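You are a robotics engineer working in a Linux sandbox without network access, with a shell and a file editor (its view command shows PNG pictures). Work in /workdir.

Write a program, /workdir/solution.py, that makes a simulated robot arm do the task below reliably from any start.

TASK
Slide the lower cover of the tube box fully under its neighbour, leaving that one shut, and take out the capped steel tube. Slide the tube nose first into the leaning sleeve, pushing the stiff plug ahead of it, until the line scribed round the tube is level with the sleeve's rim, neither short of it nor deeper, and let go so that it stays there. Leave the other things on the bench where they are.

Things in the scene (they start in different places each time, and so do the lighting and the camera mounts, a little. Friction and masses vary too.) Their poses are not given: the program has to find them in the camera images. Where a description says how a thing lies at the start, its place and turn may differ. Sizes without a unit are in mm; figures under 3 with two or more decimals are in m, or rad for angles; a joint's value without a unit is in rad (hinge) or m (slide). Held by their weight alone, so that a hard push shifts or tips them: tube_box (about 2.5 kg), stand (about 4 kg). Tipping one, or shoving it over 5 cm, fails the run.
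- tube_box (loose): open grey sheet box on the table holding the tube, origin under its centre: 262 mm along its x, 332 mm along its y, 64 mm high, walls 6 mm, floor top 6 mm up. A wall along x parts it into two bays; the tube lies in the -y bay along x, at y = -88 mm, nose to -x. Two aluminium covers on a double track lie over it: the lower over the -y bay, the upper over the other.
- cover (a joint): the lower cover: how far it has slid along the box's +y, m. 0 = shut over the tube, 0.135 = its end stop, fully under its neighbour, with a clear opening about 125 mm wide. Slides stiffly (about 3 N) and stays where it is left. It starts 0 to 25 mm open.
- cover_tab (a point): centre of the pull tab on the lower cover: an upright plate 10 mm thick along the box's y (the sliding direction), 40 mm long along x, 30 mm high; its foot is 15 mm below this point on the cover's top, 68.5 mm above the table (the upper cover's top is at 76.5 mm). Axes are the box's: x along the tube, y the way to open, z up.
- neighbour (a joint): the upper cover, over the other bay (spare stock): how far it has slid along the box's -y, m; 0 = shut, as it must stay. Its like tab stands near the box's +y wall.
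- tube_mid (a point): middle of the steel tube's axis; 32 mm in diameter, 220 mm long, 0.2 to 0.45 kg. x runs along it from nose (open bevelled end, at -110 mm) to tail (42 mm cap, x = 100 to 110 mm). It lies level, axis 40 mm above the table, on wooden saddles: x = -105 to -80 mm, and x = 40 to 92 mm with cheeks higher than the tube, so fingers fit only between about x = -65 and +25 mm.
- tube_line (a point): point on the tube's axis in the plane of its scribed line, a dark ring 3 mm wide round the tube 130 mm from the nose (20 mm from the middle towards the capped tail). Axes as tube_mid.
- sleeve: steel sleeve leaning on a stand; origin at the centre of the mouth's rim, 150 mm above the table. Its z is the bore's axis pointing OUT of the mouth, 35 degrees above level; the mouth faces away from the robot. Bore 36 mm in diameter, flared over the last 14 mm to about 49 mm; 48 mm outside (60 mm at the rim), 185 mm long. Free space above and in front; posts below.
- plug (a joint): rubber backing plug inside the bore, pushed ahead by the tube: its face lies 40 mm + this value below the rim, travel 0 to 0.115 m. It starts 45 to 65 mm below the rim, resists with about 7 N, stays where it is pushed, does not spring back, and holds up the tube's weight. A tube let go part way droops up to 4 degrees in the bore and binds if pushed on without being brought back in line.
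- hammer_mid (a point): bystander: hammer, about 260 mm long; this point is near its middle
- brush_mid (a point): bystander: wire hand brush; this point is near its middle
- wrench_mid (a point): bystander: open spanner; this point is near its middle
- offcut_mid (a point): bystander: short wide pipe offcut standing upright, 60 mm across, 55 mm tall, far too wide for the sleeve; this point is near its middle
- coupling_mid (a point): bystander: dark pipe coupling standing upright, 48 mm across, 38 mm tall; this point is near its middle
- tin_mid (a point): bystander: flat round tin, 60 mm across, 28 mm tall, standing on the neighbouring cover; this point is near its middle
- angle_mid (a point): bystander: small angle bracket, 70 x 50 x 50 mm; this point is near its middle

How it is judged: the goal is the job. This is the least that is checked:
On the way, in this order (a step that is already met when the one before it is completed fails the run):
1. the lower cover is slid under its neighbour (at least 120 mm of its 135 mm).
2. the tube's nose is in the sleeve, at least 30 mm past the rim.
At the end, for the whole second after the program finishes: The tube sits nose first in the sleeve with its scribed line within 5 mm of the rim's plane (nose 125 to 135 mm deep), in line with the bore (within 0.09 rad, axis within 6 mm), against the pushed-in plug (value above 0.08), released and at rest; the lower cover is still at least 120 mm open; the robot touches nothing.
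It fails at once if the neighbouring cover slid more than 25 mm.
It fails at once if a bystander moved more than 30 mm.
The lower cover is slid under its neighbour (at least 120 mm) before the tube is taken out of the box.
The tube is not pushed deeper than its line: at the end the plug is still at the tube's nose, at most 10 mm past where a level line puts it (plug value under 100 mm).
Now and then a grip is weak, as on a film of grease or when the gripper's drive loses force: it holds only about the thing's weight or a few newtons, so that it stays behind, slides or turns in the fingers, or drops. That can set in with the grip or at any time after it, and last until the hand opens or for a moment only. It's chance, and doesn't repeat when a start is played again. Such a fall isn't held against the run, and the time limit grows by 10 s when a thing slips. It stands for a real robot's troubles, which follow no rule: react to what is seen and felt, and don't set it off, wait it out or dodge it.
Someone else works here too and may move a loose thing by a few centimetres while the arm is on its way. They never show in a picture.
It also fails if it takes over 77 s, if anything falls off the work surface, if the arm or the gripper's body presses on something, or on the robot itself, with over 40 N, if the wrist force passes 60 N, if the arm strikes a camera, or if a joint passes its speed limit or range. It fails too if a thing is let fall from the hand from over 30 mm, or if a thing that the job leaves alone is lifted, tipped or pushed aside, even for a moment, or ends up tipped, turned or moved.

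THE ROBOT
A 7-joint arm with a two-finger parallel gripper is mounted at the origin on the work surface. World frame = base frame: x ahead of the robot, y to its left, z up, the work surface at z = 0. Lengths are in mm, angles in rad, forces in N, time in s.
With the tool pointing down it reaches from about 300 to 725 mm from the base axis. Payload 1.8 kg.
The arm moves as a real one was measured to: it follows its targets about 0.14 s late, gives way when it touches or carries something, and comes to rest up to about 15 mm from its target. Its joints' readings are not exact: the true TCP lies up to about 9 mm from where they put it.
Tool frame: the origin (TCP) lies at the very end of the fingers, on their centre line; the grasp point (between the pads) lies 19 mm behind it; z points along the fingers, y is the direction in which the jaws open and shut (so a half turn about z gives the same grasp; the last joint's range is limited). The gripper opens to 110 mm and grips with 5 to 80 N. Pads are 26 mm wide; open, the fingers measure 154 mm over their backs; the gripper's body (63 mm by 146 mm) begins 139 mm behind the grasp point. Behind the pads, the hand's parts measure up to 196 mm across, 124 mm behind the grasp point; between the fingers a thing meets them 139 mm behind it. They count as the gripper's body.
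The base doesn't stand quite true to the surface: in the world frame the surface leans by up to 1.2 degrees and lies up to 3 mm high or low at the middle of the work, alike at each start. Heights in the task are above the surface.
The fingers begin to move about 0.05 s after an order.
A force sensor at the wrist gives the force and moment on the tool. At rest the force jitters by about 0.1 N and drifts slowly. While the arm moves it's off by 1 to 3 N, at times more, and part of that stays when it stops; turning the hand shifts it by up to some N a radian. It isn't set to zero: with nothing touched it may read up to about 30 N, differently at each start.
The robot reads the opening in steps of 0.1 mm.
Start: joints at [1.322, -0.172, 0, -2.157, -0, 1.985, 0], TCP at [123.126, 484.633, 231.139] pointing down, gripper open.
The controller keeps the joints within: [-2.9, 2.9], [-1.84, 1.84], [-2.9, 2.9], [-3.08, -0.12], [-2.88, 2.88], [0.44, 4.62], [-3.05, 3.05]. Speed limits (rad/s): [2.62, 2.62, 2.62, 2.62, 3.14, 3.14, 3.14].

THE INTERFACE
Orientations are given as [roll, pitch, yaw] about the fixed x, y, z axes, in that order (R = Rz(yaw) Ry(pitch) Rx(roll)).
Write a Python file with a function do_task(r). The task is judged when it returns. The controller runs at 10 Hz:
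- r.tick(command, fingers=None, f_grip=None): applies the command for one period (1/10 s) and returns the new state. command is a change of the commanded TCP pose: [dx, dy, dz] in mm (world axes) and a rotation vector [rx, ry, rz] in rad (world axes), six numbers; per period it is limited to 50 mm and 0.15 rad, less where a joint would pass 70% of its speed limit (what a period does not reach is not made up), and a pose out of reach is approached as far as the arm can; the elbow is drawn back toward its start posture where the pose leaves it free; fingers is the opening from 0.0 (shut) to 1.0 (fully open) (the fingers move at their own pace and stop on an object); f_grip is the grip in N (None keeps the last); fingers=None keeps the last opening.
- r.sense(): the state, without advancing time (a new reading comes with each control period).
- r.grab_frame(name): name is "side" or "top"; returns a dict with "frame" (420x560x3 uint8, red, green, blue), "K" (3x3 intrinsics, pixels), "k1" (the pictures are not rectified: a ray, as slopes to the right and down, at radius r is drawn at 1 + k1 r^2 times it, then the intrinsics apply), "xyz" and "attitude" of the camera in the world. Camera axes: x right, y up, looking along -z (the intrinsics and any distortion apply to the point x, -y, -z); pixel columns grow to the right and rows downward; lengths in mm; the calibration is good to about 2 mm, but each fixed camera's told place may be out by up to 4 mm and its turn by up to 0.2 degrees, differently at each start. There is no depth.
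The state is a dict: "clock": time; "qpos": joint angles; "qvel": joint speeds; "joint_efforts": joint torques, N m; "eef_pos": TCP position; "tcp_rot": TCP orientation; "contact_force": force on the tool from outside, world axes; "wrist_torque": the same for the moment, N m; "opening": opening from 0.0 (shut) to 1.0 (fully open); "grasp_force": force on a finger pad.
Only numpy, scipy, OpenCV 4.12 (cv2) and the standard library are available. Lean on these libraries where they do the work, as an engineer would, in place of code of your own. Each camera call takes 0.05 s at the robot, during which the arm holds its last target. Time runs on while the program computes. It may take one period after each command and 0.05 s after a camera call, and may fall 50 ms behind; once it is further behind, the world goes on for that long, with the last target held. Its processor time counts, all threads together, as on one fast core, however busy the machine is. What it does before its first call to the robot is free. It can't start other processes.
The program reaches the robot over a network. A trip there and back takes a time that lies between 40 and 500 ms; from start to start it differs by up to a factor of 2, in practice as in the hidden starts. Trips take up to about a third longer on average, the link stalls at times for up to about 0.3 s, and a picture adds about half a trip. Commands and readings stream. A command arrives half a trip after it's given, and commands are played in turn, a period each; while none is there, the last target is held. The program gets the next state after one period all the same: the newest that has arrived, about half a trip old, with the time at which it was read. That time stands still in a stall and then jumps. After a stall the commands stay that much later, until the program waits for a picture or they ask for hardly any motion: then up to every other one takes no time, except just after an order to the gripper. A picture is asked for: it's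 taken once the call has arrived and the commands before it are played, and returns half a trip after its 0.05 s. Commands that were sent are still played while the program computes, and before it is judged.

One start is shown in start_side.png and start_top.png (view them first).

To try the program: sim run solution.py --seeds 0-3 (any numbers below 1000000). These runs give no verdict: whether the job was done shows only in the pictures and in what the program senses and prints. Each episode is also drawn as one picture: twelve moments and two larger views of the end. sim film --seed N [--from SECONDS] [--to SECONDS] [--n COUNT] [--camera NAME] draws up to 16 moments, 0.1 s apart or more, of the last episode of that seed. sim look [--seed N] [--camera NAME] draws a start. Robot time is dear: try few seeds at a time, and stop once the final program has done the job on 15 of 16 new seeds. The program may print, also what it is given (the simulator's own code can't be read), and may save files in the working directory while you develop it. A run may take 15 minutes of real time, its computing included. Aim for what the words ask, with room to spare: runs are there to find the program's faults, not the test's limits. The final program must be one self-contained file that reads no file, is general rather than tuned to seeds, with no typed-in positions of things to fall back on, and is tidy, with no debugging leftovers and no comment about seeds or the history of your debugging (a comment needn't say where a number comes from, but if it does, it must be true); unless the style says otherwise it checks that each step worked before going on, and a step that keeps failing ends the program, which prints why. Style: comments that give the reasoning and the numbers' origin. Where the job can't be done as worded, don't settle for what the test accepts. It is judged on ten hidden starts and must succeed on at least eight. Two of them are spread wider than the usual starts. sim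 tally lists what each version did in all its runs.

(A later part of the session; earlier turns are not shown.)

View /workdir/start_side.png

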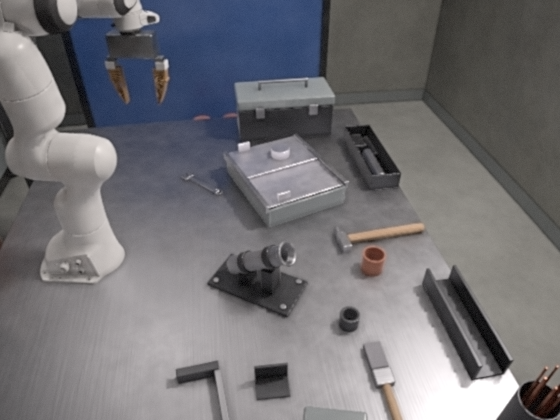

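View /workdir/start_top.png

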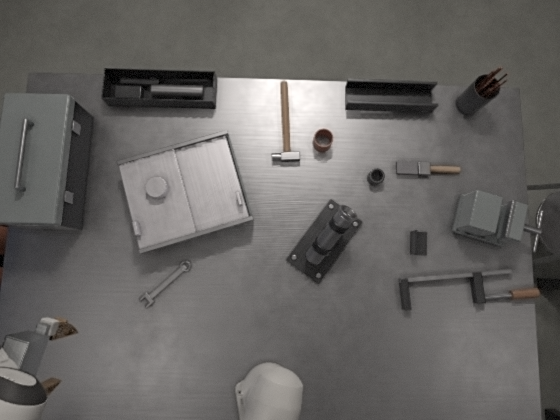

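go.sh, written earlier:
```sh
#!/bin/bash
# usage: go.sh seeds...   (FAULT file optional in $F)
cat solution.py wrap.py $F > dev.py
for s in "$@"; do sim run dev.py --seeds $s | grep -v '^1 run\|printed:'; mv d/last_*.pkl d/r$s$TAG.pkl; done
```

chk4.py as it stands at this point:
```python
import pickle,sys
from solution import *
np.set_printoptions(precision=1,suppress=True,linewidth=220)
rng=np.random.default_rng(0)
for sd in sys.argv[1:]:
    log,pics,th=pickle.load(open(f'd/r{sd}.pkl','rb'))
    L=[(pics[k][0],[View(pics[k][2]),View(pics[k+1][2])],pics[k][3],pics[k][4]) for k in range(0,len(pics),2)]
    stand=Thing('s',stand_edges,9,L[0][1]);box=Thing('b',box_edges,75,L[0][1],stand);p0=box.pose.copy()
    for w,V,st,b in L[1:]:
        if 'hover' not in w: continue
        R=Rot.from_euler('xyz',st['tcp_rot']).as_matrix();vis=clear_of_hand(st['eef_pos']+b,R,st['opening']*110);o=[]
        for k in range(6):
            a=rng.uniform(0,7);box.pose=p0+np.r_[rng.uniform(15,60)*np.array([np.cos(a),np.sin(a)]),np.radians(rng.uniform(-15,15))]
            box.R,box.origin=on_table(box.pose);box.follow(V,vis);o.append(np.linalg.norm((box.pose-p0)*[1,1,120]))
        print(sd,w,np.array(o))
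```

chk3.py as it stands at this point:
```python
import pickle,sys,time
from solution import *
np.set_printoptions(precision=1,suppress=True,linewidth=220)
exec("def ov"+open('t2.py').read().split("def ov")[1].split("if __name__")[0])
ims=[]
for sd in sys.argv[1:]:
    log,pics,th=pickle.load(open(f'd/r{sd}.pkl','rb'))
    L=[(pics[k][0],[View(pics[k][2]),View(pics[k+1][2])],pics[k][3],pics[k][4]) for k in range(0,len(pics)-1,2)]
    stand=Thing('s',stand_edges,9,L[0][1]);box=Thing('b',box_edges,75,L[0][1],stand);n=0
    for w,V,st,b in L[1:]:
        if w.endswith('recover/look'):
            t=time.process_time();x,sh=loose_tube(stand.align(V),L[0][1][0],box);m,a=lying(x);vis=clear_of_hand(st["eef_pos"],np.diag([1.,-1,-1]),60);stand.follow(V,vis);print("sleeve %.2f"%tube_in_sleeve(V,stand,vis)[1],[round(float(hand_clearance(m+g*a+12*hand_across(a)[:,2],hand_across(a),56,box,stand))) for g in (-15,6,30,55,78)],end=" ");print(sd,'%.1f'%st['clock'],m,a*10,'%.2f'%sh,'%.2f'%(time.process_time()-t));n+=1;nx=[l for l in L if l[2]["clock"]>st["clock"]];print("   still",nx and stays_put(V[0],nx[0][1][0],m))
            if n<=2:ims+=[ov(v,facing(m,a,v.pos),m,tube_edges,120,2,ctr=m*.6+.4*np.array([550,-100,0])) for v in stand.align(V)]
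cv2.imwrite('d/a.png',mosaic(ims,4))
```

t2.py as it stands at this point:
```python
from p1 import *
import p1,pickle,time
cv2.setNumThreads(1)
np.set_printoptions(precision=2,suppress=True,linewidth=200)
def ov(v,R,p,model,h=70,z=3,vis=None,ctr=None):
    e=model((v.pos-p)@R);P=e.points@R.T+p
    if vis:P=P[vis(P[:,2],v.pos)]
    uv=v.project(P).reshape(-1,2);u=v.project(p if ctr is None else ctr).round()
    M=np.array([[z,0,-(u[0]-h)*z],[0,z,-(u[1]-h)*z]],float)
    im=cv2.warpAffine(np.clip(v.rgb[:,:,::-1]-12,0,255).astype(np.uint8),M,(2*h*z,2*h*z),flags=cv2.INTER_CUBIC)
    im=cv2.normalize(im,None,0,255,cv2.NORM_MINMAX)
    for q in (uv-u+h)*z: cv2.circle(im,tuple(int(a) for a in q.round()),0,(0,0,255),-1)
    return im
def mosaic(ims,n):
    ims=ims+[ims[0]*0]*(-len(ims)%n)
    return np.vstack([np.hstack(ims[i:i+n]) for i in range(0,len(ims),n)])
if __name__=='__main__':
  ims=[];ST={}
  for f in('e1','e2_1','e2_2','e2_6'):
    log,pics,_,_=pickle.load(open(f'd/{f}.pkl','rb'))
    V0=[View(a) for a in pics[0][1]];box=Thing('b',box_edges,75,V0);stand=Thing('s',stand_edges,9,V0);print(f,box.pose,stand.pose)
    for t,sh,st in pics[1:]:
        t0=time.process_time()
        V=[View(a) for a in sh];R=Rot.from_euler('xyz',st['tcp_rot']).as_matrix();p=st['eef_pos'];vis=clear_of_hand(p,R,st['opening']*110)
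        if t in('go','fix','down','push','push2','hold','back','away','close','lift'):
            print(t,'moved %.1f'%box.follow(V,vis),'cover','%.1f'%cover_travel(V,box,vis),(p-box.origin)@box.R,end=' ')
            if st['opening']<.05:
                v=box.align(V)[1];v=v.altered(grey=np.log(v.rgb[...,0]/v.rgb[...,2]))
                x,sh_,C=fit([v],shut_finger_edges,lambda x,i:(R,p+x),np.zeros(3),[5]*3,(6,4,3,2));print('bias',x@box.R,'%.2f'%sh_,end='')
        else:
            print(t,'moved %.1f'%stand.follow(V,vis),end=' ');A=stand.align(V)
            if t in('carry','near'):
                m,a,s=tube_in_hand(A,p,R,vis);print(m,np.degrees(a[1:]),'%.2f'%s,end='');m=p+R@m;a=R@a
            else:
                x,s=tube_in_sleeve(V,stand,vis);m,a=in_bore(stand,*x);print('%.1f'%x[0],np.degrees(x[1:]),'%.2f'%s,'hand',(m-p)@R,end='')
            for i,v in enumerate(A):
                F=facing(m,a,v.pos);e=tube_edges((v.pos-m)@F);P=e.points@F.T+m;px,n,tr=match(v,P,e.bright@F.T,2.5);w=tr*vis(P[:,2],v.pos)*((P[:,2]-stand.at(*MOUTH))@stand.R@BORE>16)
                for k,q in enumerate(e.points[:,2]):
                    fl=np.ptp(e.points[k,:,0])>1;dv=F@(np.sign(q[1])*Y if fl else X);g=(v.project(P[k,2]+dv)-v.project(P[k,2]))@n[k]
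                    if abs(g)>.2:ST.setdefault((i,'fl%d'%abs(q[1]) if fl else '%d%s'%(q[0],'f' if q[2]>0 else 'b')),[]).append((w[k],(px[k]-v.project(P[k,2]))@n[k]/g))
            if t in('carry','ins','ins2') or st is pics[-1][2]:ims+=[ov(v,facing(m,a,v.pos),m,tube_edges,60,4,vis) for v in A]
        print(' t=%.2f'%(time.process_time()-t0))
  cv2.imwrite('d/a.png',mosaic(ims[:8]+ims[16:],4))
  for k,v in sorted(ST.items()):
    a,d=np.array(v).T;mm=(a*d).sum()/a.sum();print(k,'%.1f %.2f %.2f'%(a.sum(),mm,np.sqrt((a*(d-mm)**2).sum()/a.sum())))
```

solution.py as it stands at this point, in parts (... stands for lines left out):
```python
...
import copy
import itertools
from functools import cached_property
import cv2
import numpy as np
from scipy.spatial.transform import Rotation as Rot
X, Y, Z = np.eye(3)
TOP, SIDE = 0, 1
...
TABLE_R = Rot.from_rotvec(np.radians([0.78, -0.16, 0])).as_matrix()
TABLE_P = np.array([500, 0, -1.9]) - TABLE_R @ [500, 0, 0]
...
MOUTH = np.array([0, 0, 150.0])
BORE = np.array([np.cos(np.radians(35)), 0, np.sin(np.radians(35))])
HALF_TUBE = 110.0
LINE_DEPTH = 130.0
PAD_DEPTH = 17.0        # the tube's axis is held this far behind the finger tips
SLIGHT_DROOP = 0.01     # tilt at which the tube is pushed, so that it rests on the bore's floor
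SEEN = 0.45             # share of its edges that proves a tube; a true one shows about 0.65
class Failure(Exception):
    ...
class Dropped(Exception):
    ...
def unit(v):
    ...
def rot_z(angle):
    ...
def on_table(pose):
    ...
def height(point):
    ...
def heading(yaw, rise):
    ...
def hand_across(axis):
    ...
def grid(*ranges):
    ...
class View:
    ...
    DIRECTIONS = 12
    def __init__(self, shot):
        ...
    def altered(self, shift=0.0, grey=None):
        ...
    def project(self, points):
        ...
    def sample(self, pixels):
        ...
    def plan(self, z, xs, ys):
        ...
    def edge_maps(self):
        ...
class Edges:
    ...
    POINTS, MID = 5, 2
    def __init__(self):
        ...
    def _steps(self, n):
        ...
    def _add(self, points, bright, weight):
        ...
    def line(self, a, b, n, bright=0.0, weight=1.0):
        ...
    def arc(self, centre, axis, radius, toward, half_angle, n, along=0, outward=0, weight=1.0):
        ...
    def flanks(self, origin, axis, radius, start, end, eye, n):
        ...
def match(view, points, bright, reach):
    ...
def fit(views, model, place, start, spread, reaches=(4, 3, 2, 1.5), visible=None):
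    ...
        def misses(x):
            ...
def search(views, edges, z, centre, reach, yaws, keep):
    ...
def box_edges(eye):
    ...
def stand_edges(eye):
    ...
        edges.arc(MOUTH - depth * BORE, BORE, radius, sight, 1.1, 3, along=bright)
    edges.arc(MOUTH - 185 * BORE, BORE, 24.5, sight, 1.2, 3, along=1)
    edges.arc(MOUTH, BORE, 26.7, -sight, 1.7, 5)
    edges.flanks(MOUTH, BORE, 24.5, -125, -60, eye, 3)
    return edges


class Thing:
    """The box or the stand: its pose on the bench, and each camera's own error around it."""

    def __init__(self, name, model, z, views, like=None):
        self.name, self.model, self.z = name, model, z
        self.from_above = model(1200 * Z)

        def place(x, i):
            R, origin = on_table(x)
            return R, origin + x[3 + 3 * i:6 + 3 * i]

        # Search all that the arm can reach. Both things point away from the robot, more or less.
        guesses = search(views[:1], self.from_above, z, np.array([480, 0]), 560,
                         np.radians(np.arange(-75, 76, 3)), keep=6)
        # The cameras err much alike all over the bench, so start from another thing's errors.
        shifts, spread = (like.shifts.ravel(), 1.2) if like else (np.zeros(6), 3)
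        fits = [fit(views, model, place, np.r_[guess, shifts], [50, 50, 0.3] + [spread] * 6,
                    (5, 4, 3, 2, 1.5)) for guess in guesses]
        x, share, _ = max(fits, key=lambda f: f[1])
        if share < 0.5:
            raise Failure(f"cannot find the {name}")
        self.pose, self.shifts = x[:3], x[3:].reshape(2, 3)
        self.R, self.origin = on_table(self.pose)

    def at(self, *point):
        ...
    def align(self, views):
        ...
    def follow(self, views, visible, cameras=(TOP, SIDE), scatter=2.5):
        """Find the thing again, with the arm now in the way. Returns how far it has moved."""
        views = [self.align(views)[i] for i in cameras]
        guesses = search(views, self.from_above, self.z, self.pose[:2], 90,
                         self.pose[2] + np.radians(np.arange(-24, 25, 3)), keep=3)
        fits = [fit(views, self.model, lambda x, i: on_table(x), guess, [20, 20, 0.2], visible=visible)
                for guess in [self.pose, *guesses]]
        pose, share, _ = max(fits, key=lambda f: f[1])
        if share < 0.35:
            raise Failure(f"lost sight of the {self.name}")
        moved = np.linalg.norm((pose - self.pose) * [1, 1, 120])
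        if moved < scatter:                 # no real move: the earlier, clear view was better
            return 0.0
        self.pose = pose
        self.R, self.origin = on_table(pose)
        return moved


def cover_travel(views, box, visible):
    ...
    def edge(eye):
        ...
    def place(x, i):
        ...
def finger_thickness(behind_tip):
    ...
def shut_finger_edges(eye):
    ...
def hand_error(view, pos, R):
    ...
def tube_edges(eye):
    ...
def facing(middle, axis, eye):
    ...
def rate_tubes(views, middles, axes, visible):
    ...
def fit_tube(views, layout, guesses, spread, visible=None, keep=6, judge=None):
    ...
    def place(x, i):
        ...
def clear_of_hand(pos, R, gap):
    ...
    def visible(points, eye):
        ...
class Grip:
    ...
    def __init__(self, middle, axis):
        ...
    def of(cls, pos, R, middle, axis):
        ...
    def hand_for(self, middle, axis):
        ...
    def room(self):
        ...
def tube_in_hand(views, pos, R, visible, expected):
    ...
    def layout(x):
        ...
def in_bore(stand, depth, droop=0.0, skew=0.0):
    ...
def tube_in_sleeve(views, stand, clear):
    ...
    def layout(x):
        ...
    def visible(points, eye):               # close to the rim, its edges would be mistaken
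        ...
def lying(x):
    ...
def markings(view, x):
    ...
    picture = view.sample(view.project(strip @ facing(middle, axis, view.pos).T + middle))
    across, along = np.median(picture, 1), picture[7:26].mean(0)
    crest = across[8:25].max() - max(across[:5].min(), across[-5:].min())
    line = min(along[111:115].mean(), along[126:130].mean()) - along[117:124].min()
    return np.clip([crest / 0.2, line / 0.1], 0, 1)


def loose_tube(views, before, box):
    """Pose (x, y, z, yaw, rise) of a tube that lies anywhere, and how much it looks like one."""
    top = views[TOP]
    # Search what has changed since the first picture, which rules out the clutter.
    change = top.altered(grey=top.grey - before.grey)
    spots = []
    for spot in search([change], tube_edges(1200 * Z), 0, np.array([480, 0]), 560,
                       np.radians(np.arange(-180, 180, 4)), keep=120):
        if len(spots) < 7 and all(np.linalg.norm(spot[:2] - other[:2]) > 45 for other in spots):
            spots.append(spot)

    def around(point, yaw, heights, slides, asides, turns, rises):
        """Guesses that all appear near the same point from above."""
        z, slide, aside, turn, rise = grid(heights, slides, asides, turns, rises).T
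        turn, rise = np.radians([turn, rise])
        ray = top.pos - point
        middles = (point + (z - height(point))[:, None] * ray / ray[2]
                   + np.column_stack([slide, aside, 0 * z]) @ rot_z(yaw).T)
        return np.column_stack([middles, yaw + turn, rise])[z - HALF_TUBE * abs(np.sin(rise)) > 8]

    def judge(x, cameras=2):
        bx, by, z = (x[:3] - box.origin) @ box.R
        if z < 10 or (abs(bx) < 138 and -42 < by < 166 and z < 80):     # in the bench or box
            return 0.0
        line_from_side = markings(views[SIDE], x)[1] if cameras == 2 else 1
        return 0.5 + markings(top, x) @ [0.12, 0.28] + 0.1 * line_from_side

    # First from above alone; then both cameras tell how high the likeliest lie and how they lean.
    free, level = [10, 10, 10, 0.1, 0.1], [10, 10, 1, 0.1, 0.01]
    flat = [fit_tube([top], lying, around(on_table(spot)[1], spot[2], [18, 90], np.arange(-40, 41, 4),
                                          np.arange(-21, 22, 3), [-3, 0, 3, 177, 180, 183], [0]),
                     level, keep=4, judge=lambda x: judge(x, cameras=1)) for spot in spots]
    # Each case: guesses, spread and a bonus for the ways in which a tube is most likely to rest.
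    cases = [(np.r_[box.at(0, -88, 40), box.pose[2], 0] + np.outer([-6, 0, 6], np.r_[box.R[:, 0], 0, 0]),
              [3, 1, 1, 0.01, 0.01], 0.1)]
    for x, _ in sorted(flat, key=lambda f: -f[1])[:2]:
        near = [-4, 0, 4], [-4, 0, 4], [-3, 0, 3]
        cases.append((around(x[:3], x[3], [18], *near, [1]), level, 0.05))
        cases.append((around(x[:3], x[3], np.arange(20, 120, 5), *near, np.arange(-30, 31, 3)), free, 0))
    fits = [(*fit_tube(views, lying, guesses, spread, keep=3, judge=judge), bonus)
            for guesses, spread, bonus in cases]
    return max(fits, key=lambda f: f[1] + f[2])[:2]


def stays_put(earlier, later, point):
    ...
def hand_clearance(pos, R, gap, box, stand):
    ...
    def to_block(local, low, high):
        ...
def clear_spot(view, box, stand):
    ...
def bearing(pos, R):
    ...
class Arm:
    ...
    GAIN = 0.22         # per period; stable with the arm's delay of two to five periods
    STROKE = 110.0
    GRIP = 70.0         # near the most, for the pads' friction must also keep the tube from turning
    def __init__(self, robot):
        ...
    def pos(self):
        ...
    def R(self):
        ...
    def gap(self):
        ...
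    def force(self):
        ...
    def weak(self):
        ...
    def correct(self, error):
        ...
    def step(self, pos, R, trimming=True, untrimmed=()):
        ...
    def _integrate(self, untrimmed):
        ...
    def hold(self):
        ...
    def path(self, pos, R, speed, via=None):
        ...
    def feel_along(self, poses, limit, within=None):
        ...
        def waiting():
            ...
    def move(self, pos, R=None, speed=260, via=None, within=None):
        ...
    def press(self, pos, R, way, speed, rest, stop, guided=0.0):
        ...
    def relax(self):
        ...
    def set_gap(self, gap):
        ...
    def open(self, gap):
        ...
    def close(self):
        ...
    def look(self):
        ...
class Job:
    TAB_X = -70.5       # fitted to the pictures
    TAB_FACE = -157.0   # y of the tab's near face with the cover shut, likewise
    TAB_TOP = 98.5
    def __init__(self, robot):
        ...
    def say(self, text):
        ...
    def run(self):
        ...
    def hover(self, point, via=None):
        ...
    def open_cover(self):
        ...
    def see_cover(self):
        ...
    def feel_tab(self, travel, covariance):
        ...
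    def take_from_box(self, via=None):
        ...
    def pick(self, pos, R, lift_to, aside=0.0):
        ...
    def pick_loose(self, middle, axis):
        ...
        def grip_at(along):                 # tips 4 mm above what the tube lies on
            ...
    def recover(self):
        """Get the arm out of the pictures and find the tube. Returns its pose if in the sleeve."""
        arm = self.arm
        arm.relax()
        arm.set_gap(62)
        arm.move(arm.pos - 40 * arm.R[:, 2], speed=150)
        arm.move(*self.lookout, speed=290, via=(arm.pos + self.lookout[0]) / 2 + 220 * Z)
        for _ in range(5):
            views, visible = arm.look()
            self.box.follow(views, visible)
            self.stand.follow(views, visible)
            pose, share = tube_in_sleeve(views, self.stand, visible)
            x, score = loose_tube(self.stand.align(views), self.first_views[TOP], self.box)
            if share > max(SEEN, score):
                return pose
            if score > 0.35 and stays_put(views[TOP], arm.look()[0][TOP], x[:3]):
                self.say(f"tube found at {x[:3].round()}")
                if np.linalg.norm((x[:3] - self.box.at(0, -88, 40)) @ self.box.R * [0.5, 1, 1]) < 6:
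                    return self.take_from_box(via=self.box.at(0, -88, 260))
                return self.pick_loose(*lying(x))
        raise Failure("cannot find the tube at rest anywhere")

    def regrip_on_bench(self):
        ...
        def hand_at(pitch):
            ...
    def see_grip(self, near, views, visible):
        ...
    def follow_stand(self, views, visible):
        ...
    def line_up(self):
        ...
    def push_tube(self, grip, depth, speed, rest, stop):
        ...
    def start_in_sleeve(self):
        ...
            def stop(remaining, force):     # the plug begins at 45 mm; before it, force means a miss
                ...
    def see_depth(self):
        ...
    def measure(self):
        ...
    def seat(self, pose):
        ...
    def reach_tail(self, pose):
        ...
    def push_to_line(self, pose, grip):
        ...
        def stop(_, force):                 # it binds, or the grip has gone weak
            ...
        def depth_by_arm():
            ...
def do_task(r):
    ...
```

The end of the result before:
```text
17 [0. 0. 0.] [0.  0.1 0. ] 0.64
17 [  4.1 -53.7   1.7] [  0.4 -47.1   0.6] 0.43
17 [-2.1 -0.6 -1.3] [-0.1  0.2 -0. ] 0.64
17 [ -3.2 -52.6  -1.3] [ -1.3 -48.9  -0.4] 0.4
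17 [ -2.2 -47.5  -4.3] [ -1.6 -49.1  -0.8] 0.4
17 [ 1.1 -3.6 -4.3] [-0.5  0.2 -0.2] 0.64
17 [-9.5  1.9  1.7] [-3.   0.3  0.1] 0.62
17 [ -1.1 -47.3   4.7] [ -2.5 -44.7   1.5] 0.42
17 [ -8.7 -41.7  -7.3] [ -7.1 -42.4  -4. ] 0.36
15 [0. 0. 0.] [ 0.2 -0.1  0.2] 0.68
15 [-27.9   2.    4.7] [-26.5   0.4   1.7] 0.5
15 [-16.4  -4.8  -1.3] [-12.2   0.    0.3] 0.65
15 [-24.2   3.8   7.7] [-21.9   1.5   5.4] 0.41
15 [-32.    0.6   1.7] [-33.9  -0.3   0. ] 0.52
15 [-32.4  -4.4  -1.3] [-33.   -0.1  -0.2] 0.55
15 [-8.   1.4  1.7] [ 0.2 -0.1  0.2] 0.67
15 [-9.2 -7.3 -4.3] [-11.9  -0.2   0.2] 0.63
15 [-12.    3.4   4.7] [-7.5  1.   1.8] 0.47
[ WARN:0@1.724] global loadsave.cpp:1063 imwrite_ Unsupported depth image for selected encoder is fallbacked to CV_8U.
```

```bash
cd /workdir && python3 - <<'E'
exec(open('ed.py').read())
rep('''class Thing:
    """The box or''','''def best_fit(fit_from, guesses):
    """The best pose that fit_from(x, y, yaw) leads to, and its share of edges.

    The box's tracks have two like edges 13 mm apart, so a fit may rest on the wrong one:
    also start from that far to either side of the best.
    """
    best = max(map(fit_from, guesses), key=lambda f: f[1])
    pose = best[0][:3]
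    beside = [fit_from(pose + side * heading(pose[2], 0.0)) for side in (-13, 13)]
    return max([best, *beside], key=lambda f: f[1])[:2]


class Thing:
    """The box or''')
rep("The best pose that fit_from(x, y, yaw) leads to, and its share of edges.","The best fit that one of the poses (x, y, yaw) leads to, and its share of edges.")
rep('''        fits = [fit(views, model, place, np.r_[guess, shifts], [50, 50, 0.3] + [spread] * 6,
                    (5, 4, 3, 2, 1.5)) for guess in guesses]
        x, share, _ = max(fits, key=lambda f: f[1])
''','''        x, share = best_fit(lambda guess: fit(views, model, place, np.r_[guess, shifts],
                                              [50, 50, 0.3] + [spread] * 6, (5, 4, 3, 2, 1.5)), guesses)
''')
rep('''keep=3)
        fits = [fit(views, self.model, lambda x, i: on_table(x), guess, [20, 20, 0.2], visible=visible)
                for guess in [self.pose, *guesses]]
        pose, share, _ = max(fits, key=lambda f: f[1])
''','''keep=4)
        pose, share = best_fit(lambda guess: fit(views, self.model, lambda x, i: on_table(x), guess,
                                                 [20, 20, 0.2], visible=visible), [self.pose, *guesses])
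''')
save()
E
OMP_NUM_THREADS=1 python3 chk4.py 12 13 14 15 16 17 10 11 0 2 3 4 5 7 8 9
cat > chk6.py <<'E'
import pickle,sys,time
import solution
from solution import *
np.set_printoptions(precision=2,suppress=True,linewidth=220)
ft=solution.fit_tube
def spy(views,*a,**k):
    r=ft(views,*a,**k)
    if len(views)==2 and a[0] is lying: print('   ',(r[0][:3]-box.origin)@box.R,np.degrees(r[0][3:]-[box.pose[2],0]),round(r[1],2),round(k['judge'](r[0]),2))
    return r
solution.fit_tube=spy
for sd in sys.argv[1:]:
    log,pics,th=pickle.load(open(f'd/r{sd}.pkl','rb'))
    L=[(pics[k][0],[View(pics[k][2]),View(pics[k+1][2])],pics[k][3],pics[k][4]) for k in range(0,len(pics),2)]
    stand=Thing('s',stand_edges,9,L[0][1]);box=Thing('b',box_edges,75,L[0][1],stand);print(sd,stand.shifts.ravel(),box.shifts.ravel())
    for w,V,st,b in L[1:]:
        if w!='recover/look': continue
        x,s=loose_tube(stand.align(V),L[0][1][0],box);print(sd,(x[:3]-box.origin)@box.R,s)
        ims=[]
        for v in V:
            u,w_=v.project(box.at(0,-88,40)).astype(int);ims.append(cv2.resize((v.rgb-12)[w_-45:w_+45,u-70:u+70,::-1].astype('uint8'),None,fx=5,fy=5,interpolation=cv2.INTER_CUBIC))
        cv2.imwrite('d/a.png',np.hstack(ims));break
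E
OMP_NUM_THREADS=1 python3 chk6.py 22a 23a 24a 26d 27a 28a 30a
```

View /workdir/d/a.png

```text
12 open_cover/hover/look [0.1 0.1 0.2 0.1 0.1 0.1]
12 take_from_box/hover/look [0.3 0.3 0.3 0.3 0.3 0.3]
13 open_cover/hover/look [0.3 0.3 0.3 0.3 0.4 0.3]
13 take_from_box/hover/look [0.5 0.5 0.5 0.5 0.5 0.5]
14 open_cover/hover/look [0.4 0.5 0.3 0.4 0.3 0.3]
14 take_from_box/hover/look [0.4 0.4 0.4 0.4 0.4 0.4]
15 open_cover/hover/look [0.3 0.2 0.8 0.7 0.2 0.2]
15 take_from_box/hover/look [0.5 0.5 0.5 0.5 0.5 0.5]
16 open_cover/hover/look [0.3 0.3 0.4 0.4 0.3 0.3]
16 take_from_box/hover/look [0.3 0.3 0.3 0.3 0.3 0.3]
17 open_cover/hover/look [0.5 0.5 0.5 0.4 0.4 0.5]
17 take_from_box/hover/look [2.3 0.2 0.9 0.2 0.1 0.1]
10 open_cover/hover/look [1.4 0.7 0.4 1.4 0.4 0.4]
10 take_from_box/hover/look [1.1 1.1 1.1 1.2 1.2 1.1]
11 open_cover/hover/look [0.5 0.5 0.5 0.6 0.5 0.5]
11 take_from_box/hover/look [0.5 0.5 0.5 0.5 0.5 0.5]
0 open_cover/hover/look [0.2 0.2 0.2 0.2 0.2 0.2]
0 take_from_box/hover/look [0.1 0.2 0.1 0.1 0.2 0.3]
2 open_cover/hover/look [0.3 0.3 0.3 0.5 0.3 0.5]
2 take_from_box/hover/look [0.3 0.3 0.3 0.3 0.3 0.3]
3 open_cover/hover/look [0.1 0.1 0.1 0.1 0.1 0.1]
3 take_from_box/hover/look [1.1 1.  1.1 1.1 1.  1.1]
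4 open_cover/hover/look [0.2 0.2 0.2 0.2 0.2 0.2]
4 take_from_box/hover/look [0.6 0.6 0.6 0.6 0.6 0.7]
5 open_cover/hover/look [0.3 0.3 0.3 0.3 0.3 0.3]
5 take_from_box/hover/look [1. 1. 1. 1. 1. 1.]
7 open_cover/hover/look [0.3 0.2 0.3 0.3 0.3 0.4]
7 take_from_box/hover/look [0.5 0.5 0.5 0.5 0.5 0.5]
8 open_cover/hover/look [0.6 0.6 0.6 0.6 0.6 0.5]
8 take_from_box/hover/look [0.7 0.7 0.8 0.7 0.7 0.7]
9 open_cover/hover/look [0.2 0.2 0.2 0.2 0.2 0.2]
9 take_from_box/hover/look [1. 1. 1. 1. 1. 1.]
22a [-0.89 -0.21  1.42  0.92  0.13  2.57] [-1.48 -0.26  1.08  1.51  0.18  3.22]
    [ -5.5  -87.4   40.47] [-0.33 -0.03] 0.2 0.53
    [  52.86 -320.47   17.78] [-29.98   0.95] 0.61 1.0
    [  53.87 -321.06   15.26] [-30.15   5.67] 0.67 1.0
    [24.52 -4.99 18.69] [-0.07  1.12] 0.0 0.0
    [ 28.55 -12.04  29.88] [-0.92  1.97] 0.0 0.0
22a [  53.87 -321.06   15.26] 0.6666310347054245
23a [ 1.6  -0.6   0.34 -1.62  0.57 -1.22] [ 2.51 -0.95 -0.18 -2.54  0.93 -0.73]
    [ -4.55 -87.72  40.37] [-0.48 -0.31] 0.21 0.51
    [-118.18 -724.57   19.35] [-55.02   1.22] 0.59 1.0
    [-117.45 -724.76   27.03] [-54.55   5.3 ] 0.71 1.0
    [ -40.19 -710.98   18.58] [252.83   1.14] 0.26 0.79
    [ -53.96 -701.42   57.9 ] [256.71  19.97] 0.26 0.81
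23a [-117.45 -724.76   27.03] 0.7140122850598558
24a [-0.96  1.96 -0.24  1.   -1.86 -3.63] [-1.3   2.19 -0.45  1.34 -2.1  -3.3 ]
    [  9.52 -87.14  39.79] [-0.19 -0.11] 0.51 1.0
    [ 15.96 -92.62  17.59] [360.67   0.87] 0.39 0.78
    [  18.08 -102.2    32.51] [356.57   2.14] 0.42 0.78
    [ 16.78 -97.49  17.97] [366.91   1.13] 0.37 0.78
    [  14.62 -105.39   30.76] [369.66  -4.19] 0.42 0.78
24a [  9.52 -87.14  39.79] 0.5117453889917408
26d [-1.49  0.89  1.6   1.53 -0.92 -1.21] [-1.96  0.55  1.61  2.   -0.59 -0.7 ]
    [ -1.17 -87.28  40.7 ] [-0.16 -0.05] 0.21 0.5
    [   4.28 -140.76   18.58] [-1.1   0.91] 0.46 0.9
    [  -0.78 -146.4    68.89] [-0.65  2.88] 0.53 0.9
    [ 448.77 -646.77   18.78] [-92.08   1.32] 0.32 0.59
    [ 421.75 -627.28   74.08] [-90.93   0.96] 0.38 0.66
26d [  -0.78 -146.4    68.89] 0.5338135152855633
27a [ 2.79 -1.66  1.1  -2.8   1.67 -1.05] [ 1.95 -0.94  0.94 -1.95  0.94 -1.13]
    [ -5.02 -87.17  40.92] [-0.19 -0.17] 0.25 0.54
    [  53.28 -396.39   17.31] [-17.62   1.22] 0.66 1.0
    [  52.92 -396.33   15.12] [-18.37  -1.63] 0.67 1.0
    [417.48  74.27  18.09] [83.59  1.13] 0.45 0.78
    [404.04  80.66  41.06] [80.33 -6.34] 0.53 0.84
27a [  53.28 -396.39   17.31] 0.6556378285834537
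28a [ 0.24 -0.69 -0.34 -0.19  0.69 -1.54] [-0.31 -0.43 -0.47  0.35  0.45 -1.92]
    [  3.78 -87.23  40.17] [0.29 0.19] 0.24 0.67
    [ -17.14 -343.78   18.14] [333.22   0.88] 0.5 0.94
    [ -15.84 -345.07   35.56] [331.61  18.1 ] 0.65 1.0
    [ -15.13 -344.67   18.26] [-34.22   1.11] 0.34 0.8
    [ -16.2  -344.44   39.83] [-35.06  20.09] 0.51 0.88
28a [ -15.84 -345.07   35.56] 0.6532419989313722
30a [-2.31 -2.23 -0.26  2.31  2.23 -0.13] [-2.71 -2.52 -0.71  2.71  2.53 -0.27]
    [  4.67 -88.    39.16] [-0.52 -0.28] 0.53 1.0
    [  8.   -92.89  18.54] [2.28 1.08] 0.59 0.99
    [   3.87 -105.97   48.62] [0.79 0.03] 0.64 1.0
    [  7.02 -82.19  17.85] [358.92   0.94] 0.62 1.0
    [  3.67 -83.04  49.55] [361.41  -1.04] 0.58 0.88
30a [  7.02 -82.19  17.85] 0.6189853018965058
```

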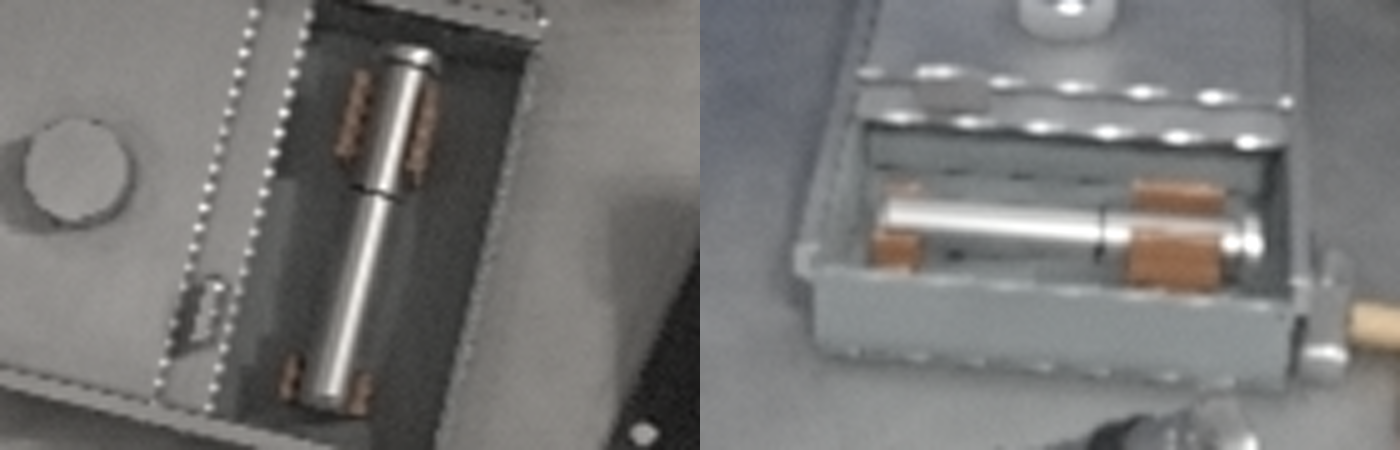

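```bash
cd /workdir && python3 - <<'E'
exec(open('ed.py').read())
rep('''    # Each case: guesses, spread and a bonus for the ways in which a tube is most likely to rest.
    cases = [(np.r_[box.at(0, -88, 40), box.pose[2], 0] + np.outer([-6, 0, 6], np.r_[box.R[:, 0], 0, 0]),
              [3, 1, 1, 0.01, 0.01], 0.1)]
''','''    cases = []          # guesses, spread, and a bonus for lying on the bench, the likeliest rest
''')
rep('''def loose_tube(views''','''def on_saddles(views, box):
    """Whether the tube lies in its place in the box."""
    guesses = np.array([[*box.at(x, -88, 40), box.pose[2], 0] for x in range(-15, 16, 3)])

    def judge(x):
        return 0.5 + 0.25 * markings(views[TOP], x).sum()

    # The saddles hide some edges: the tube scores about 0.5 there, the empty bay about 0.25.
    return fit_tube(box.align(views), lying, guesses, [3, 1, 1, 0.01, 0.01], keep=3, judge=judge)[1] > 0.38


def loose_tube(views''')
rep('''            pose, share = tube_in_sleeve(views, self.stand, visible)
            x, score''','''            if on_saddles(views, self.box):
                self.say("tube found on its saddles")
                return self.take_from_box(via=self.box.at(0, -88, 260))
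            pose, share = tube_in_sleeve(views, self.stand, visible)
            x, score''')
rep('''                if np.linalg.norm((x[:3] - self.box.at(0, -88, 40)) @ self.box.R * [0.5, 1, 1]) < 6:
                    return self.take_from_box(via=self.box.at(0, -88, 260))
''','')
rep('''    return fit_tube(box.align(views), lying, guesses, [3, 1, 1, 0.01, 0.01], keep=3, judge=judge)[1] > 0.38
''','''    _, score = fit_tube(box.align(views), lying, guesses, [3, 1, 1, 0.01, 0.01], keep=3, judge=judge)
    return score > 0.38
''')
save()
E
cat > chk7.py <<'E'
import pickle,sys,time
import solution
from solution import *
ft=solution.fit_tube;last=[0]
def spy(views,*a,**k):
    r=ft(views,*a,**k);last[0]=round(float(r[1]),2);return r
solution.fit_tube=spy
for sd in sys.argv[1:]:
    log,pics,th=pickle.load(open(f'd/r{sd}.pkl','rb'))
    L=[(pics[k][0],[View(pics[k][2]),View(pics[k+1][2])],pics[k][3],pics[k][4]) for k in range(0,len(pics),2)]
    stand=Thing('s',stand_edges,9,L[0][1]);box=Thing('b',box_edges,75,L[0][1],stand);o=[]
    for w,V,st,b in L[1:]:
        if w=='recover/look' or V is L[-1][1] or 'take_from_box/hover' in w:
            R=Rot.from_euler('xyz',st['tcp_rot']).as_matrix()
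            try: box.follow(V,clear_of_hand(st['eef_pos']+b,R,st['opening']*110))
            except Failure: continue
            on_saddles(V,box);o.append((w[:7],last[0]))
    print(sd,*o)
E
OMP_NUM_THREADS=1 python3 chk7.py 20a 21a 22a 23a 24a 26d 27a 28a 30a 0 2 3 4 5 7 8 9 10 11 12 13 14 15 16 17; python3 -m pyflakes solution.py
```

```text
20a ('take_fr', 0.23) ('recover', 0.28) ('recover', 0.25) ('recover', 0.25) ('recover', 0.26) ('recover', 0.26) ('start_i', 0.27)
21a ('take_fr', 0.26) ('recover', 0.21) ('recover', 0.21) ('recover', 0.18) ('recover', 0.19)
22a ('take_fr', 0.24) ('recover', 0.27) ('recover', 0.23) ('seat/me', 0.28)
23a ('take_fr', 0.49) ('recover', 0.21) ('seat/me', 0.3)
24a ('take_fr', 0.23) ('recover', 0.63) ('seat/me', 0.27)
26d ('take_fr', 0.3) ('recover', 0.23) ('recover', 0.24) ('recover', 0.31) ('recover', 0.32) ('recover', 0.25) ('recover', 0.23)
27a ('take_fr', 0.38) ('recover', 0.26) ('recover', 0.27) ('seat/me', 0.22)
28a ('take_fr', 0.33) ('recover', 0.27) ('recover', 0.25) ('seat/me', 0.21)
30a ('take_fr', 0.22) ('recover', 0.55) ('recover', 0.54) ('seat/me', 0.16)
0 ('take_fr', 0.44) ('seat/me', 0.28)
2 ('take_fr', 0.4) ('seat/me', 0.28)
3 ('take_fr', 0.34) ('seat/me', 0.37)
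4 ('take_fr', 0.29) ('seat/me', 0.32)
5 ('take_fr', 0.35) ('seat/me', 0.24)
7 ('take_fr', 0.34) ('seat/me', 0.28)
8 ('take_fr', 0.25) ('seat/me', 0.32)
9 ('take_fr', 0.3) ('seat/me', 0.23)
10 ('take_fr', 0.28) ('seat/me', 0.22)
11 ('take_fr', 0.42) ('seat/me', 0.26)
12 ('take_fr', 0.22) ('seat/me', 0.26)
13 ('take_fr', 0.4) ('seat/me', 0.21)
14 ('take_fr', 0.26) ('seat/me', 0.2)
15 ('take_fr', 0.37) ('seat/me', 0.16)
16 ('take_fr', 0.21) ('seat/me', 0.23)
17 ('take_fr', 0.34) ('seat/me', 0.26)
```

```bash
cd /workdir && python3 - <<'E'
exec(open('ed.py').read())
rep("scores about 0.5 there","scores about 0.55 there")
rep("return score > 0.38","return score > 0.43")
save()
E
F=fA4.py TAG=a ./go.sh 31
```

```text
seed 31: ran (55.9 s, 3.03 s of it while the program computed)
  peaks (forces smoothed over 0.04 s; joint_speed as a share of its limit): {'wrist_N': 6.35, 'joint_speed': 0.26}; upsets: ['stand was moved 18 mm at 5.7 s']
     10.3 s  cover open by 135.5 mm
     17.8 s  tube lifted
     17.9 s  the tube is not in the hand
     22.1 s  tube found on its saddles
     30.7 s  tube lifted
     43.4 s  nose 85.8 mm deep
     54.1 s  let go with the nose 130.1 mm deep
    bias [-4.2 -0.5  2. ]
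```

```bash
cd /workdir && md5sum solution.py && sim run solution.py --seeds 100-103
```

```text
cec267cfbe0fc4695ffa3e1da3fc859a  solution.py
seed 100: ran (42.78 s, 1.95 s of it while the program computed)
  peaks (forces smoothed over 0.04 s; joint_speed as a share of its limit): {'wrist_N': 5.97, 'joint_speed': 0.24}
  printed:
     10.9 s  cover open by 135.3 mm
     17.8 s  tube lifted
     30.3 s  nose 85.5 mm deep
     41.1 s  let go with the nose 130.3 mm deep
seed 101: ran (44.56 s, 1.89 s of it while the program computed)
  peaks (forces smoothed over 0.04 s; joint_speed as a share of its limit): {'wrist_N': 8.11, 'joint_speed': 0.28}
  printed:
     11.1 s  cover open by 135.1 mm
     18.0 s  tube lifted
     33.1 s  nose 96.9 mm deep
     42.9 s  let go with the nose 128.7 mm deep
seed 102: ran (42.46 s, 2.54 s of it while the program computed)
  peaks (forces smoothed over 0.04 s; joint_speed as a share of its limit): {'wrist_N': 6.37, 'joint_speed': 0.23}; upsets: ['stand was moved 26 mm at 20.8 s']
  printed:
      9.9 s  cover open by 133.8 mm
     15.9 s  tube lifted
     22.3 s  the stand has moved by 26 mm
     30.6 s  nose 83.3 mm deep
     40.9 s  let go with the nose 129.5 mm deep
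seed 103: ran (43.93 s, 2.21 s of it while the program computed)
  peaks (forces smoothed over 0.04 s; joint_speed as a share of its limit): {'wrist_N': 6.41, 'joint_speed': 0.22}; upsets: ['stand was moved 18 mm at 19.8 s']
  printed:
     10.5 s  cover open by 135.3 mm
     17.3 s  tube lifted
     21.6 s  the stand has moved by 18 mm
     31.3 s  nose 87.2 mm deep
     42.2 s  let go with the nose 131.7 mm deep
seed 100 drawn, picture: /workdir/pics/film_60_100.png
seed 101 drawn, picture: /workdir/pics/film_60_101.png
seed 102 drawn, picture: /workdir/pics/film_60_102.png
seed 103 drawn, picture: /workdir/pics/film_60_103.png
4 run
```

View /workdir/pics/film_60_101.png

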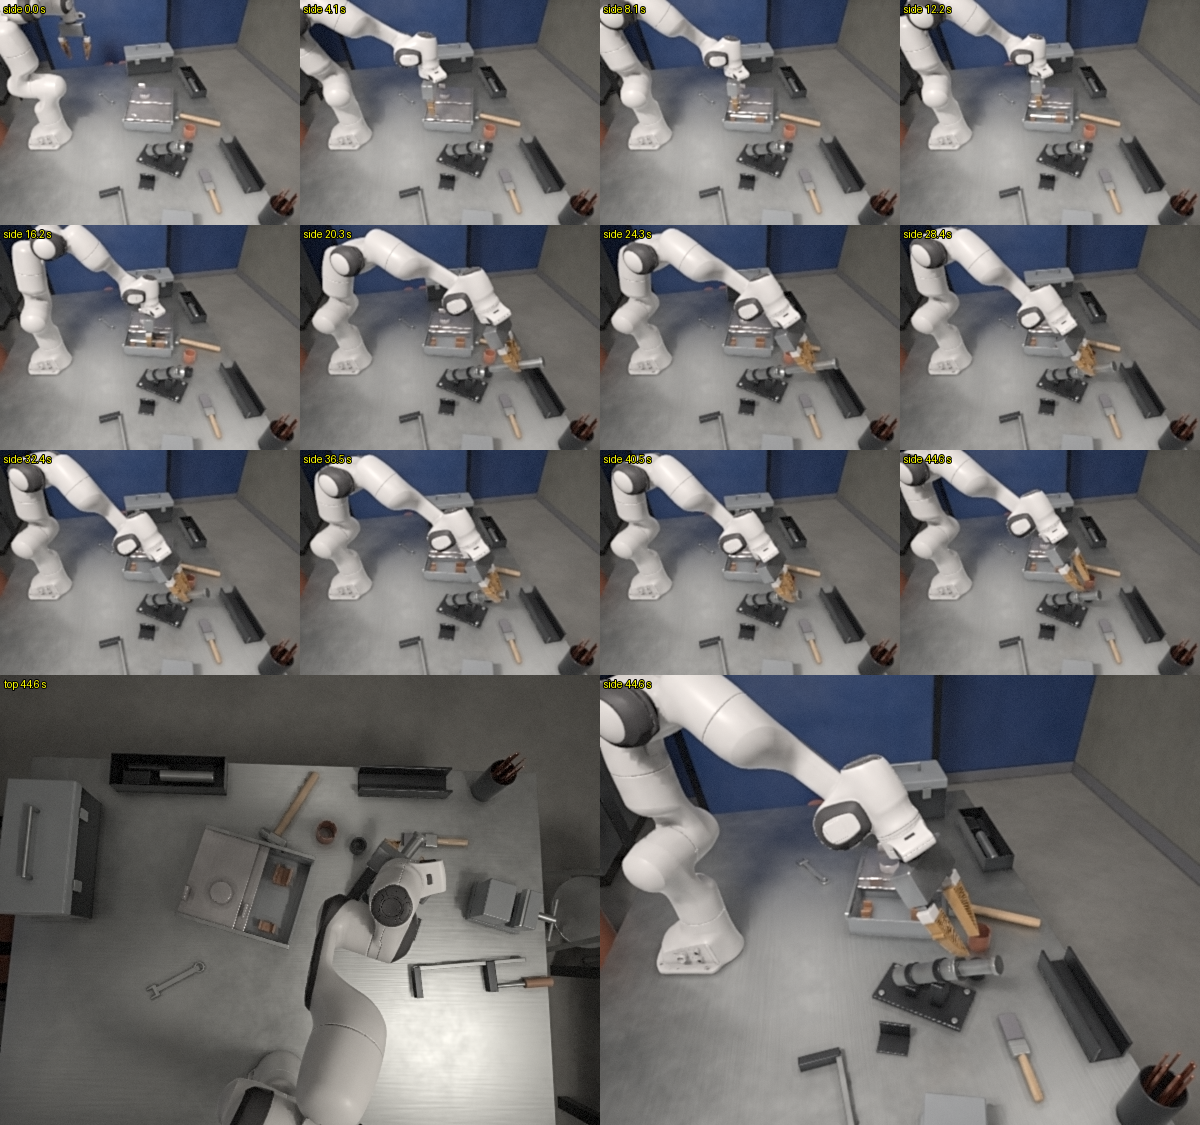

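```bash
cd /workdir && sim run solution.py --seeds 104-107 | grep -v drawn
```

```text
seed 104: ran (50.18 s, 3.98 s of it while the program computed)
  peaks (forces smoothed over 0.04 s; joint_speed as a share of its limit): {'wrist_N': 6.88, 'joint_speed': 0.26}
  printed:
      9.7 s  cover open by 132.9 mm
     15.6 s  tube lifted
     37.9 s  nose 82.5 mm deep
     48.5 s  let go with the nose 130.1 mm deep
seed 105: ran (42.58 s, 2.35 s of it while the program computed)
  peaks (forces smoothed over 0.04 s; joint_speed as a share of its limit): {'wrist_N': 6.29, 'joint_speed': 0.27}; upsets: ['stand was moved 29 mm at 3.5 s']
  printed:
      9.9 s  cover open by 134.6 mm
     17.2 s  tube lifted
     20.5 s  the stand has moved by 29 mm
     30.5 s  nose 86.8 mm deep
     40.9 s  let go with the nose 130.7 mm deep
seed 106: ran (43.24 s, 2.07 s of it while the program computed)
  peaks (forces smoothed over 0.04 s; joint_speed as a share of its limit): {'wrist_N': 6.47, 'joint_speed': 0.22}
  printed:
     10.8 s  cover open by 134.8 mm
     17.1 s  tube lifted
     30.5 s  nose 83.8 mm deep
     41.6 s  let go with the nose 129.8 mm deep
seed 107: ran (42.03 s, 2.33 s of it while the program computed)
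  peaks (forces smoothed over 0.04 s; joint_speed as a share of its limit): {'wrist_N': 6.86, 'joint_speed': 0.3}
  printed:
     10.2 s  cover open by 135.2 mm
     17.1 s  tube lifted
     29.9 s  nose 84.3 mm deep
     40.4 s  let go with the nose 130.0 mm deep
4 run
```

```bash
cd /workdir && sim film --seed 104 --from 18 --to 38 --n 16 --camera side
```

```text
picture: /workdir/pics/part_4_104.png
```

View /workdir/pics/part_4_104.png

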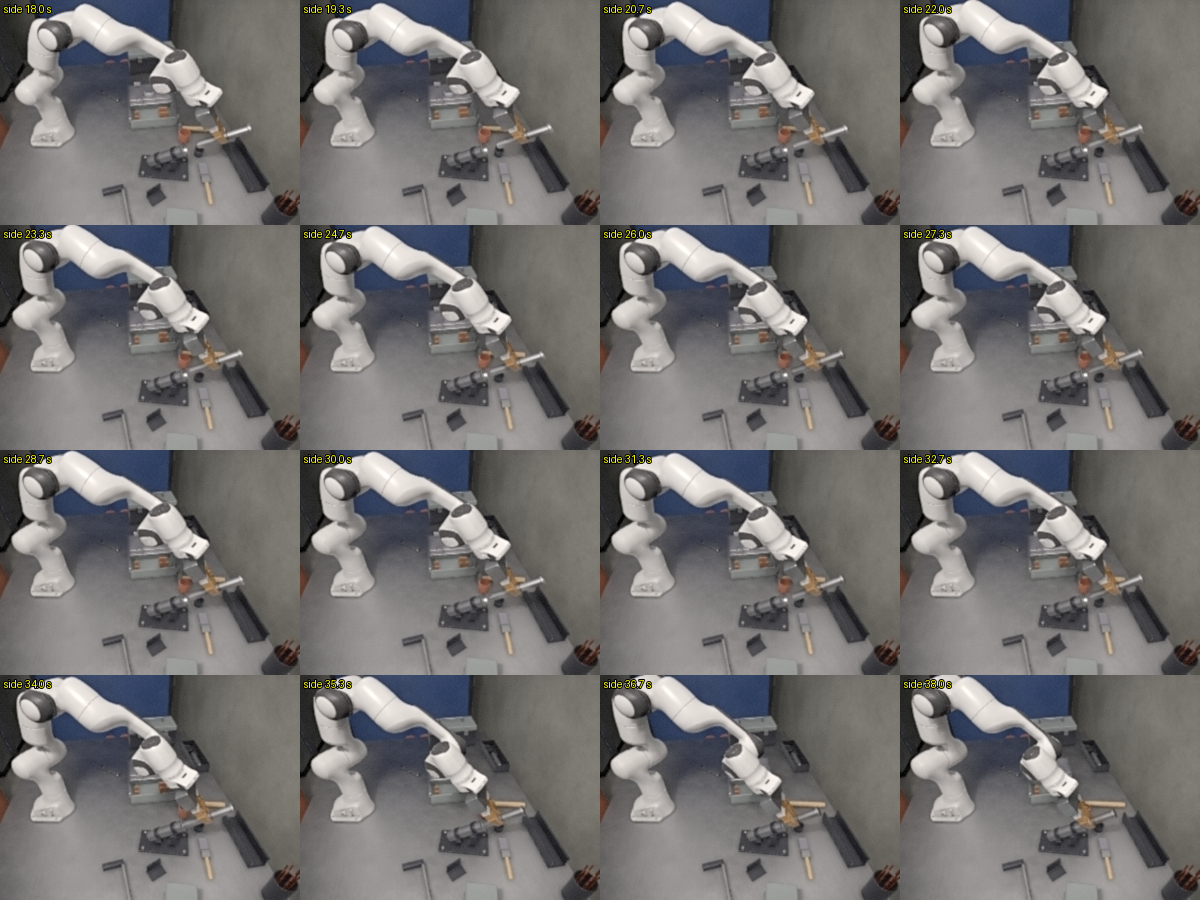

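```bash
cd /workdir && ./go.sh 104 && cat > chk8.py <<'E'
import pickle,sys,time
import solution
from solution import *
np.set_printoptions(precision=1,suppress=True,linewidth=220)
exec("def ov"+open('t2.py').read().split("def ov")[1].split("if __name__")[0])
ft=solution.fit_tube;rs=[]
def spy(views,*a,**k):
    r=ft(views,*a,**k);rs.append((r[0]*[1,1,1,57.3,57.3],round(float(r[1]),2)));return r
solution.fit_tube=spy
for sd in sys.argv[1:]:
    log,pics,th=pickle.load(open(f'd/r{sd}.pkl','rb'))
    L=[(pics[k][0],[View(pics[k][2]),View(pics[k+1][2])],pics[k][3],pics[k][4]) for k in range(0,len(pics),2)]
    stand=Thing('s',stand_edges,9,L[0][1]);g=Grip(np.array([-6,0,-PAD_DEPTH]),X);ims=[]
    for w,V,st,b in L[1:]:
        if 'line_up' not in w: continue
        R=Rot.from_euler('xyz',st['tcp_rot']).as_matrix();p=st['eef_pos']+b;vis=clear_of_hand(p,R,st['opening']*110)
        stand.follow(V,vis,[SIDE],1.2);rs.clear()
        o=g;g,sh=tube_in_hand(stand.align(V),p,R,vis,g);print(sd,round(st['clock'],1),g.nose,'%.1f'%np.linalg.norm(g.nose-o.nose),*rs[0],*rs[1])
        for v in stand.align(V):
            m,a=p+R@g.middle,R@g.axis
            ims.append(ov(v,facing(m,a,v.pos),m,tube_edges,65,3,ctr=m))
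cv2.imwrite('d/a.png',mosaic(ims[:12],4))
E
OMP_NUM_THREADS=1 python3 chk8.py 12 13 14 15 16 17 10 11 30a 31a 104
```

View /workdir/d/a.png

```text
seed 104: ran (39.89 s, 2.73 s of it while the program computed)
  peaks (forces smoothed over 0.04 s; joint_speed as a share of its limit): {'wrist_N': 9.05, 'joint_speed': 0.26}
      9.8 s  cover open by 132.7 mm
     15.8 s  tube lifted
     27.8 s  nose 83.3 mm deep
     38.1 s  let go with the nose 130.0 mm deep
    bias [-2.6  2.8 -2.4]
12 21.0 [-118.8   -0.7  -18.8] 3.4 [  8.8  -0.7 -17.6   0.6   0. ] 0.66 [  8.9  -0.7 -17.5   0.7   0. ] 0.66
12 23.9 [-119.2    0.1  -21.7] 3.0 [  9.2  -0.5 -18.3   1.7  -0.3] 0.69 [  9.2  -0.5 -18.3   1.6  -0.3] 0.68
13 22.6 [-124.3    2.4  -15.4] 8.8 [ 14.3   3.3 -13.5   0.9   0.4] 0.74 [ 14.3   3.6 -13.7   1.    0.3] 0.74
13 27.1 [-123.7    2.2  -15.5] 0.6 [ 13.7   3.2 -14.    0.7   0.4] 0.68 [ 13.7   3.2 -14.    0.7   0.5] 0.68
14 20.8 [-116.6    1.   -14.4] 2.9 [  6.6   1.  -14.    0.2   0. ] 0.67 [  6.6   1.  -13.9   0.2   0. ] 0.67
14 22.7 [-116.5    1.6  -13.8] 0.8 [  6.5   0.9 -13.8   0.   -0.4] 0.75 [  6.5   0.9 -13.8   0.   -0.4] 0.75
15 23.5 [-121.1   -0.2  -18.5] 5.3 [ 11.1  -0.2 -17.6   0.4  -0. ] 0.85 [ 11.1  -0.2 -17.7   0.4  -0. ] 0.85
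15 26.5 [-121.2   -0.5  -18.5] 0.3 [ 11.2  -0.4 -17.7   0.4   0. ] 0.78 [ 11.2  -0.4 -17.7   0.3   0. ] 0.78
16 20.8 [-117.8    1.6  -14.9] 3.1 [  7.8   1.1 -15.1  -0.1  -0.2] 0.7 [  8.4   1.3 -12.3   1.5   0. ] 0.68
16 24.1 [-118.     1.7  -15. ] 0.2 [  8.    1.1 -14.6   0.2  -0.3] 0.75 [  7.9   1.  -15.   -0.1  -0.3] 0.77
17 20.4 [-119.4   -0.2  -17.6] 3.4 [  9.4  -0.2 -17.2   0.2  -0. ] 0.77 [  9.4  -0.2 -17.2   0.2   0. ] 0.77
17 23.3 [-119.7    0.7  -18.5] 1.3 [  9.7   0.4 -17.6   0.4  -0.1] 0.79 [  9.8   0.4 -17.5   0.4  -0.1] 0.78
10 20.2 [-118.6    1.3  -16.2] 3.0 [  8.6   1.5 -16.6  -0.2   0.1] 0.75 [  8.6   1.5 -16.7  -0.    0. ] 0.75
10 22.7 [-118.3    2.3  -17.7] 1.8 [  8.3   1.9 -17.5   0.1  -0.2] 0.8 [  8.3   1.8 -17.4   0.1  -0.1] 0.8
11 20.7 [-122.8   -3.3  -13.4] 8.4 [ 12.8  -3.6 -12.2   0.6  -0.1] 0.6 [ 12.9  -3.6 -11.9   0.7  -0.1] 0.6
11 22.7 [-122.6   -4.2  -12.4] 1.3 [ 12.6  -4.1 -11.4   0.5   0. ] 0.66 [ 12.5  -4.1 -11.6   0.4   0. ] 0.66
30a 35.8 [-123.9    1.1  -27.2] 12.9 [ 13.9   0.2 -25.    1.   -0.5] 0.65 [ 14.5   0.3 -23.1   2.1  -0.4] 0.66
30a 37.8 [-124.9    0.8  -26.4] 1.3 [ 14.9  -0.3 -25.7   0.3  -0.5] 0.68 [ 14.9  -0.4 -25.7   0.3  -0.5] 0.68
31a 34.4 [-119.7    2.2  -18.3] 4.5 [  9.7   2.1 -17.3   0.5  -0. ] 0.65 [  9.7   2.2 -17.4   0.4  -0. ] 0.64
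31a 37.4 [-120.     2.1  -18.3] 0.3 [ 10.    1.8 -17.9   0.2  -0.1] 0.68 [ 10.1   1.8 -17.8   0.2  -0.1] 0.68
104 19.7 [-118.7   -2.3  -14.3] 4.5 [ 9.  -3.1 -5.7  4.1 -0.4] 0.58 [-34.5  -6.  -30.7  99.2   0. ] 0.53
104 21.9 [-117.8   -0.   -14.8] 2.5 [  7.8   0.7 -10.6   2.    0.3] 0.63 [  6.8   0.1 -13.4   0.5   0. ] 0.65
```

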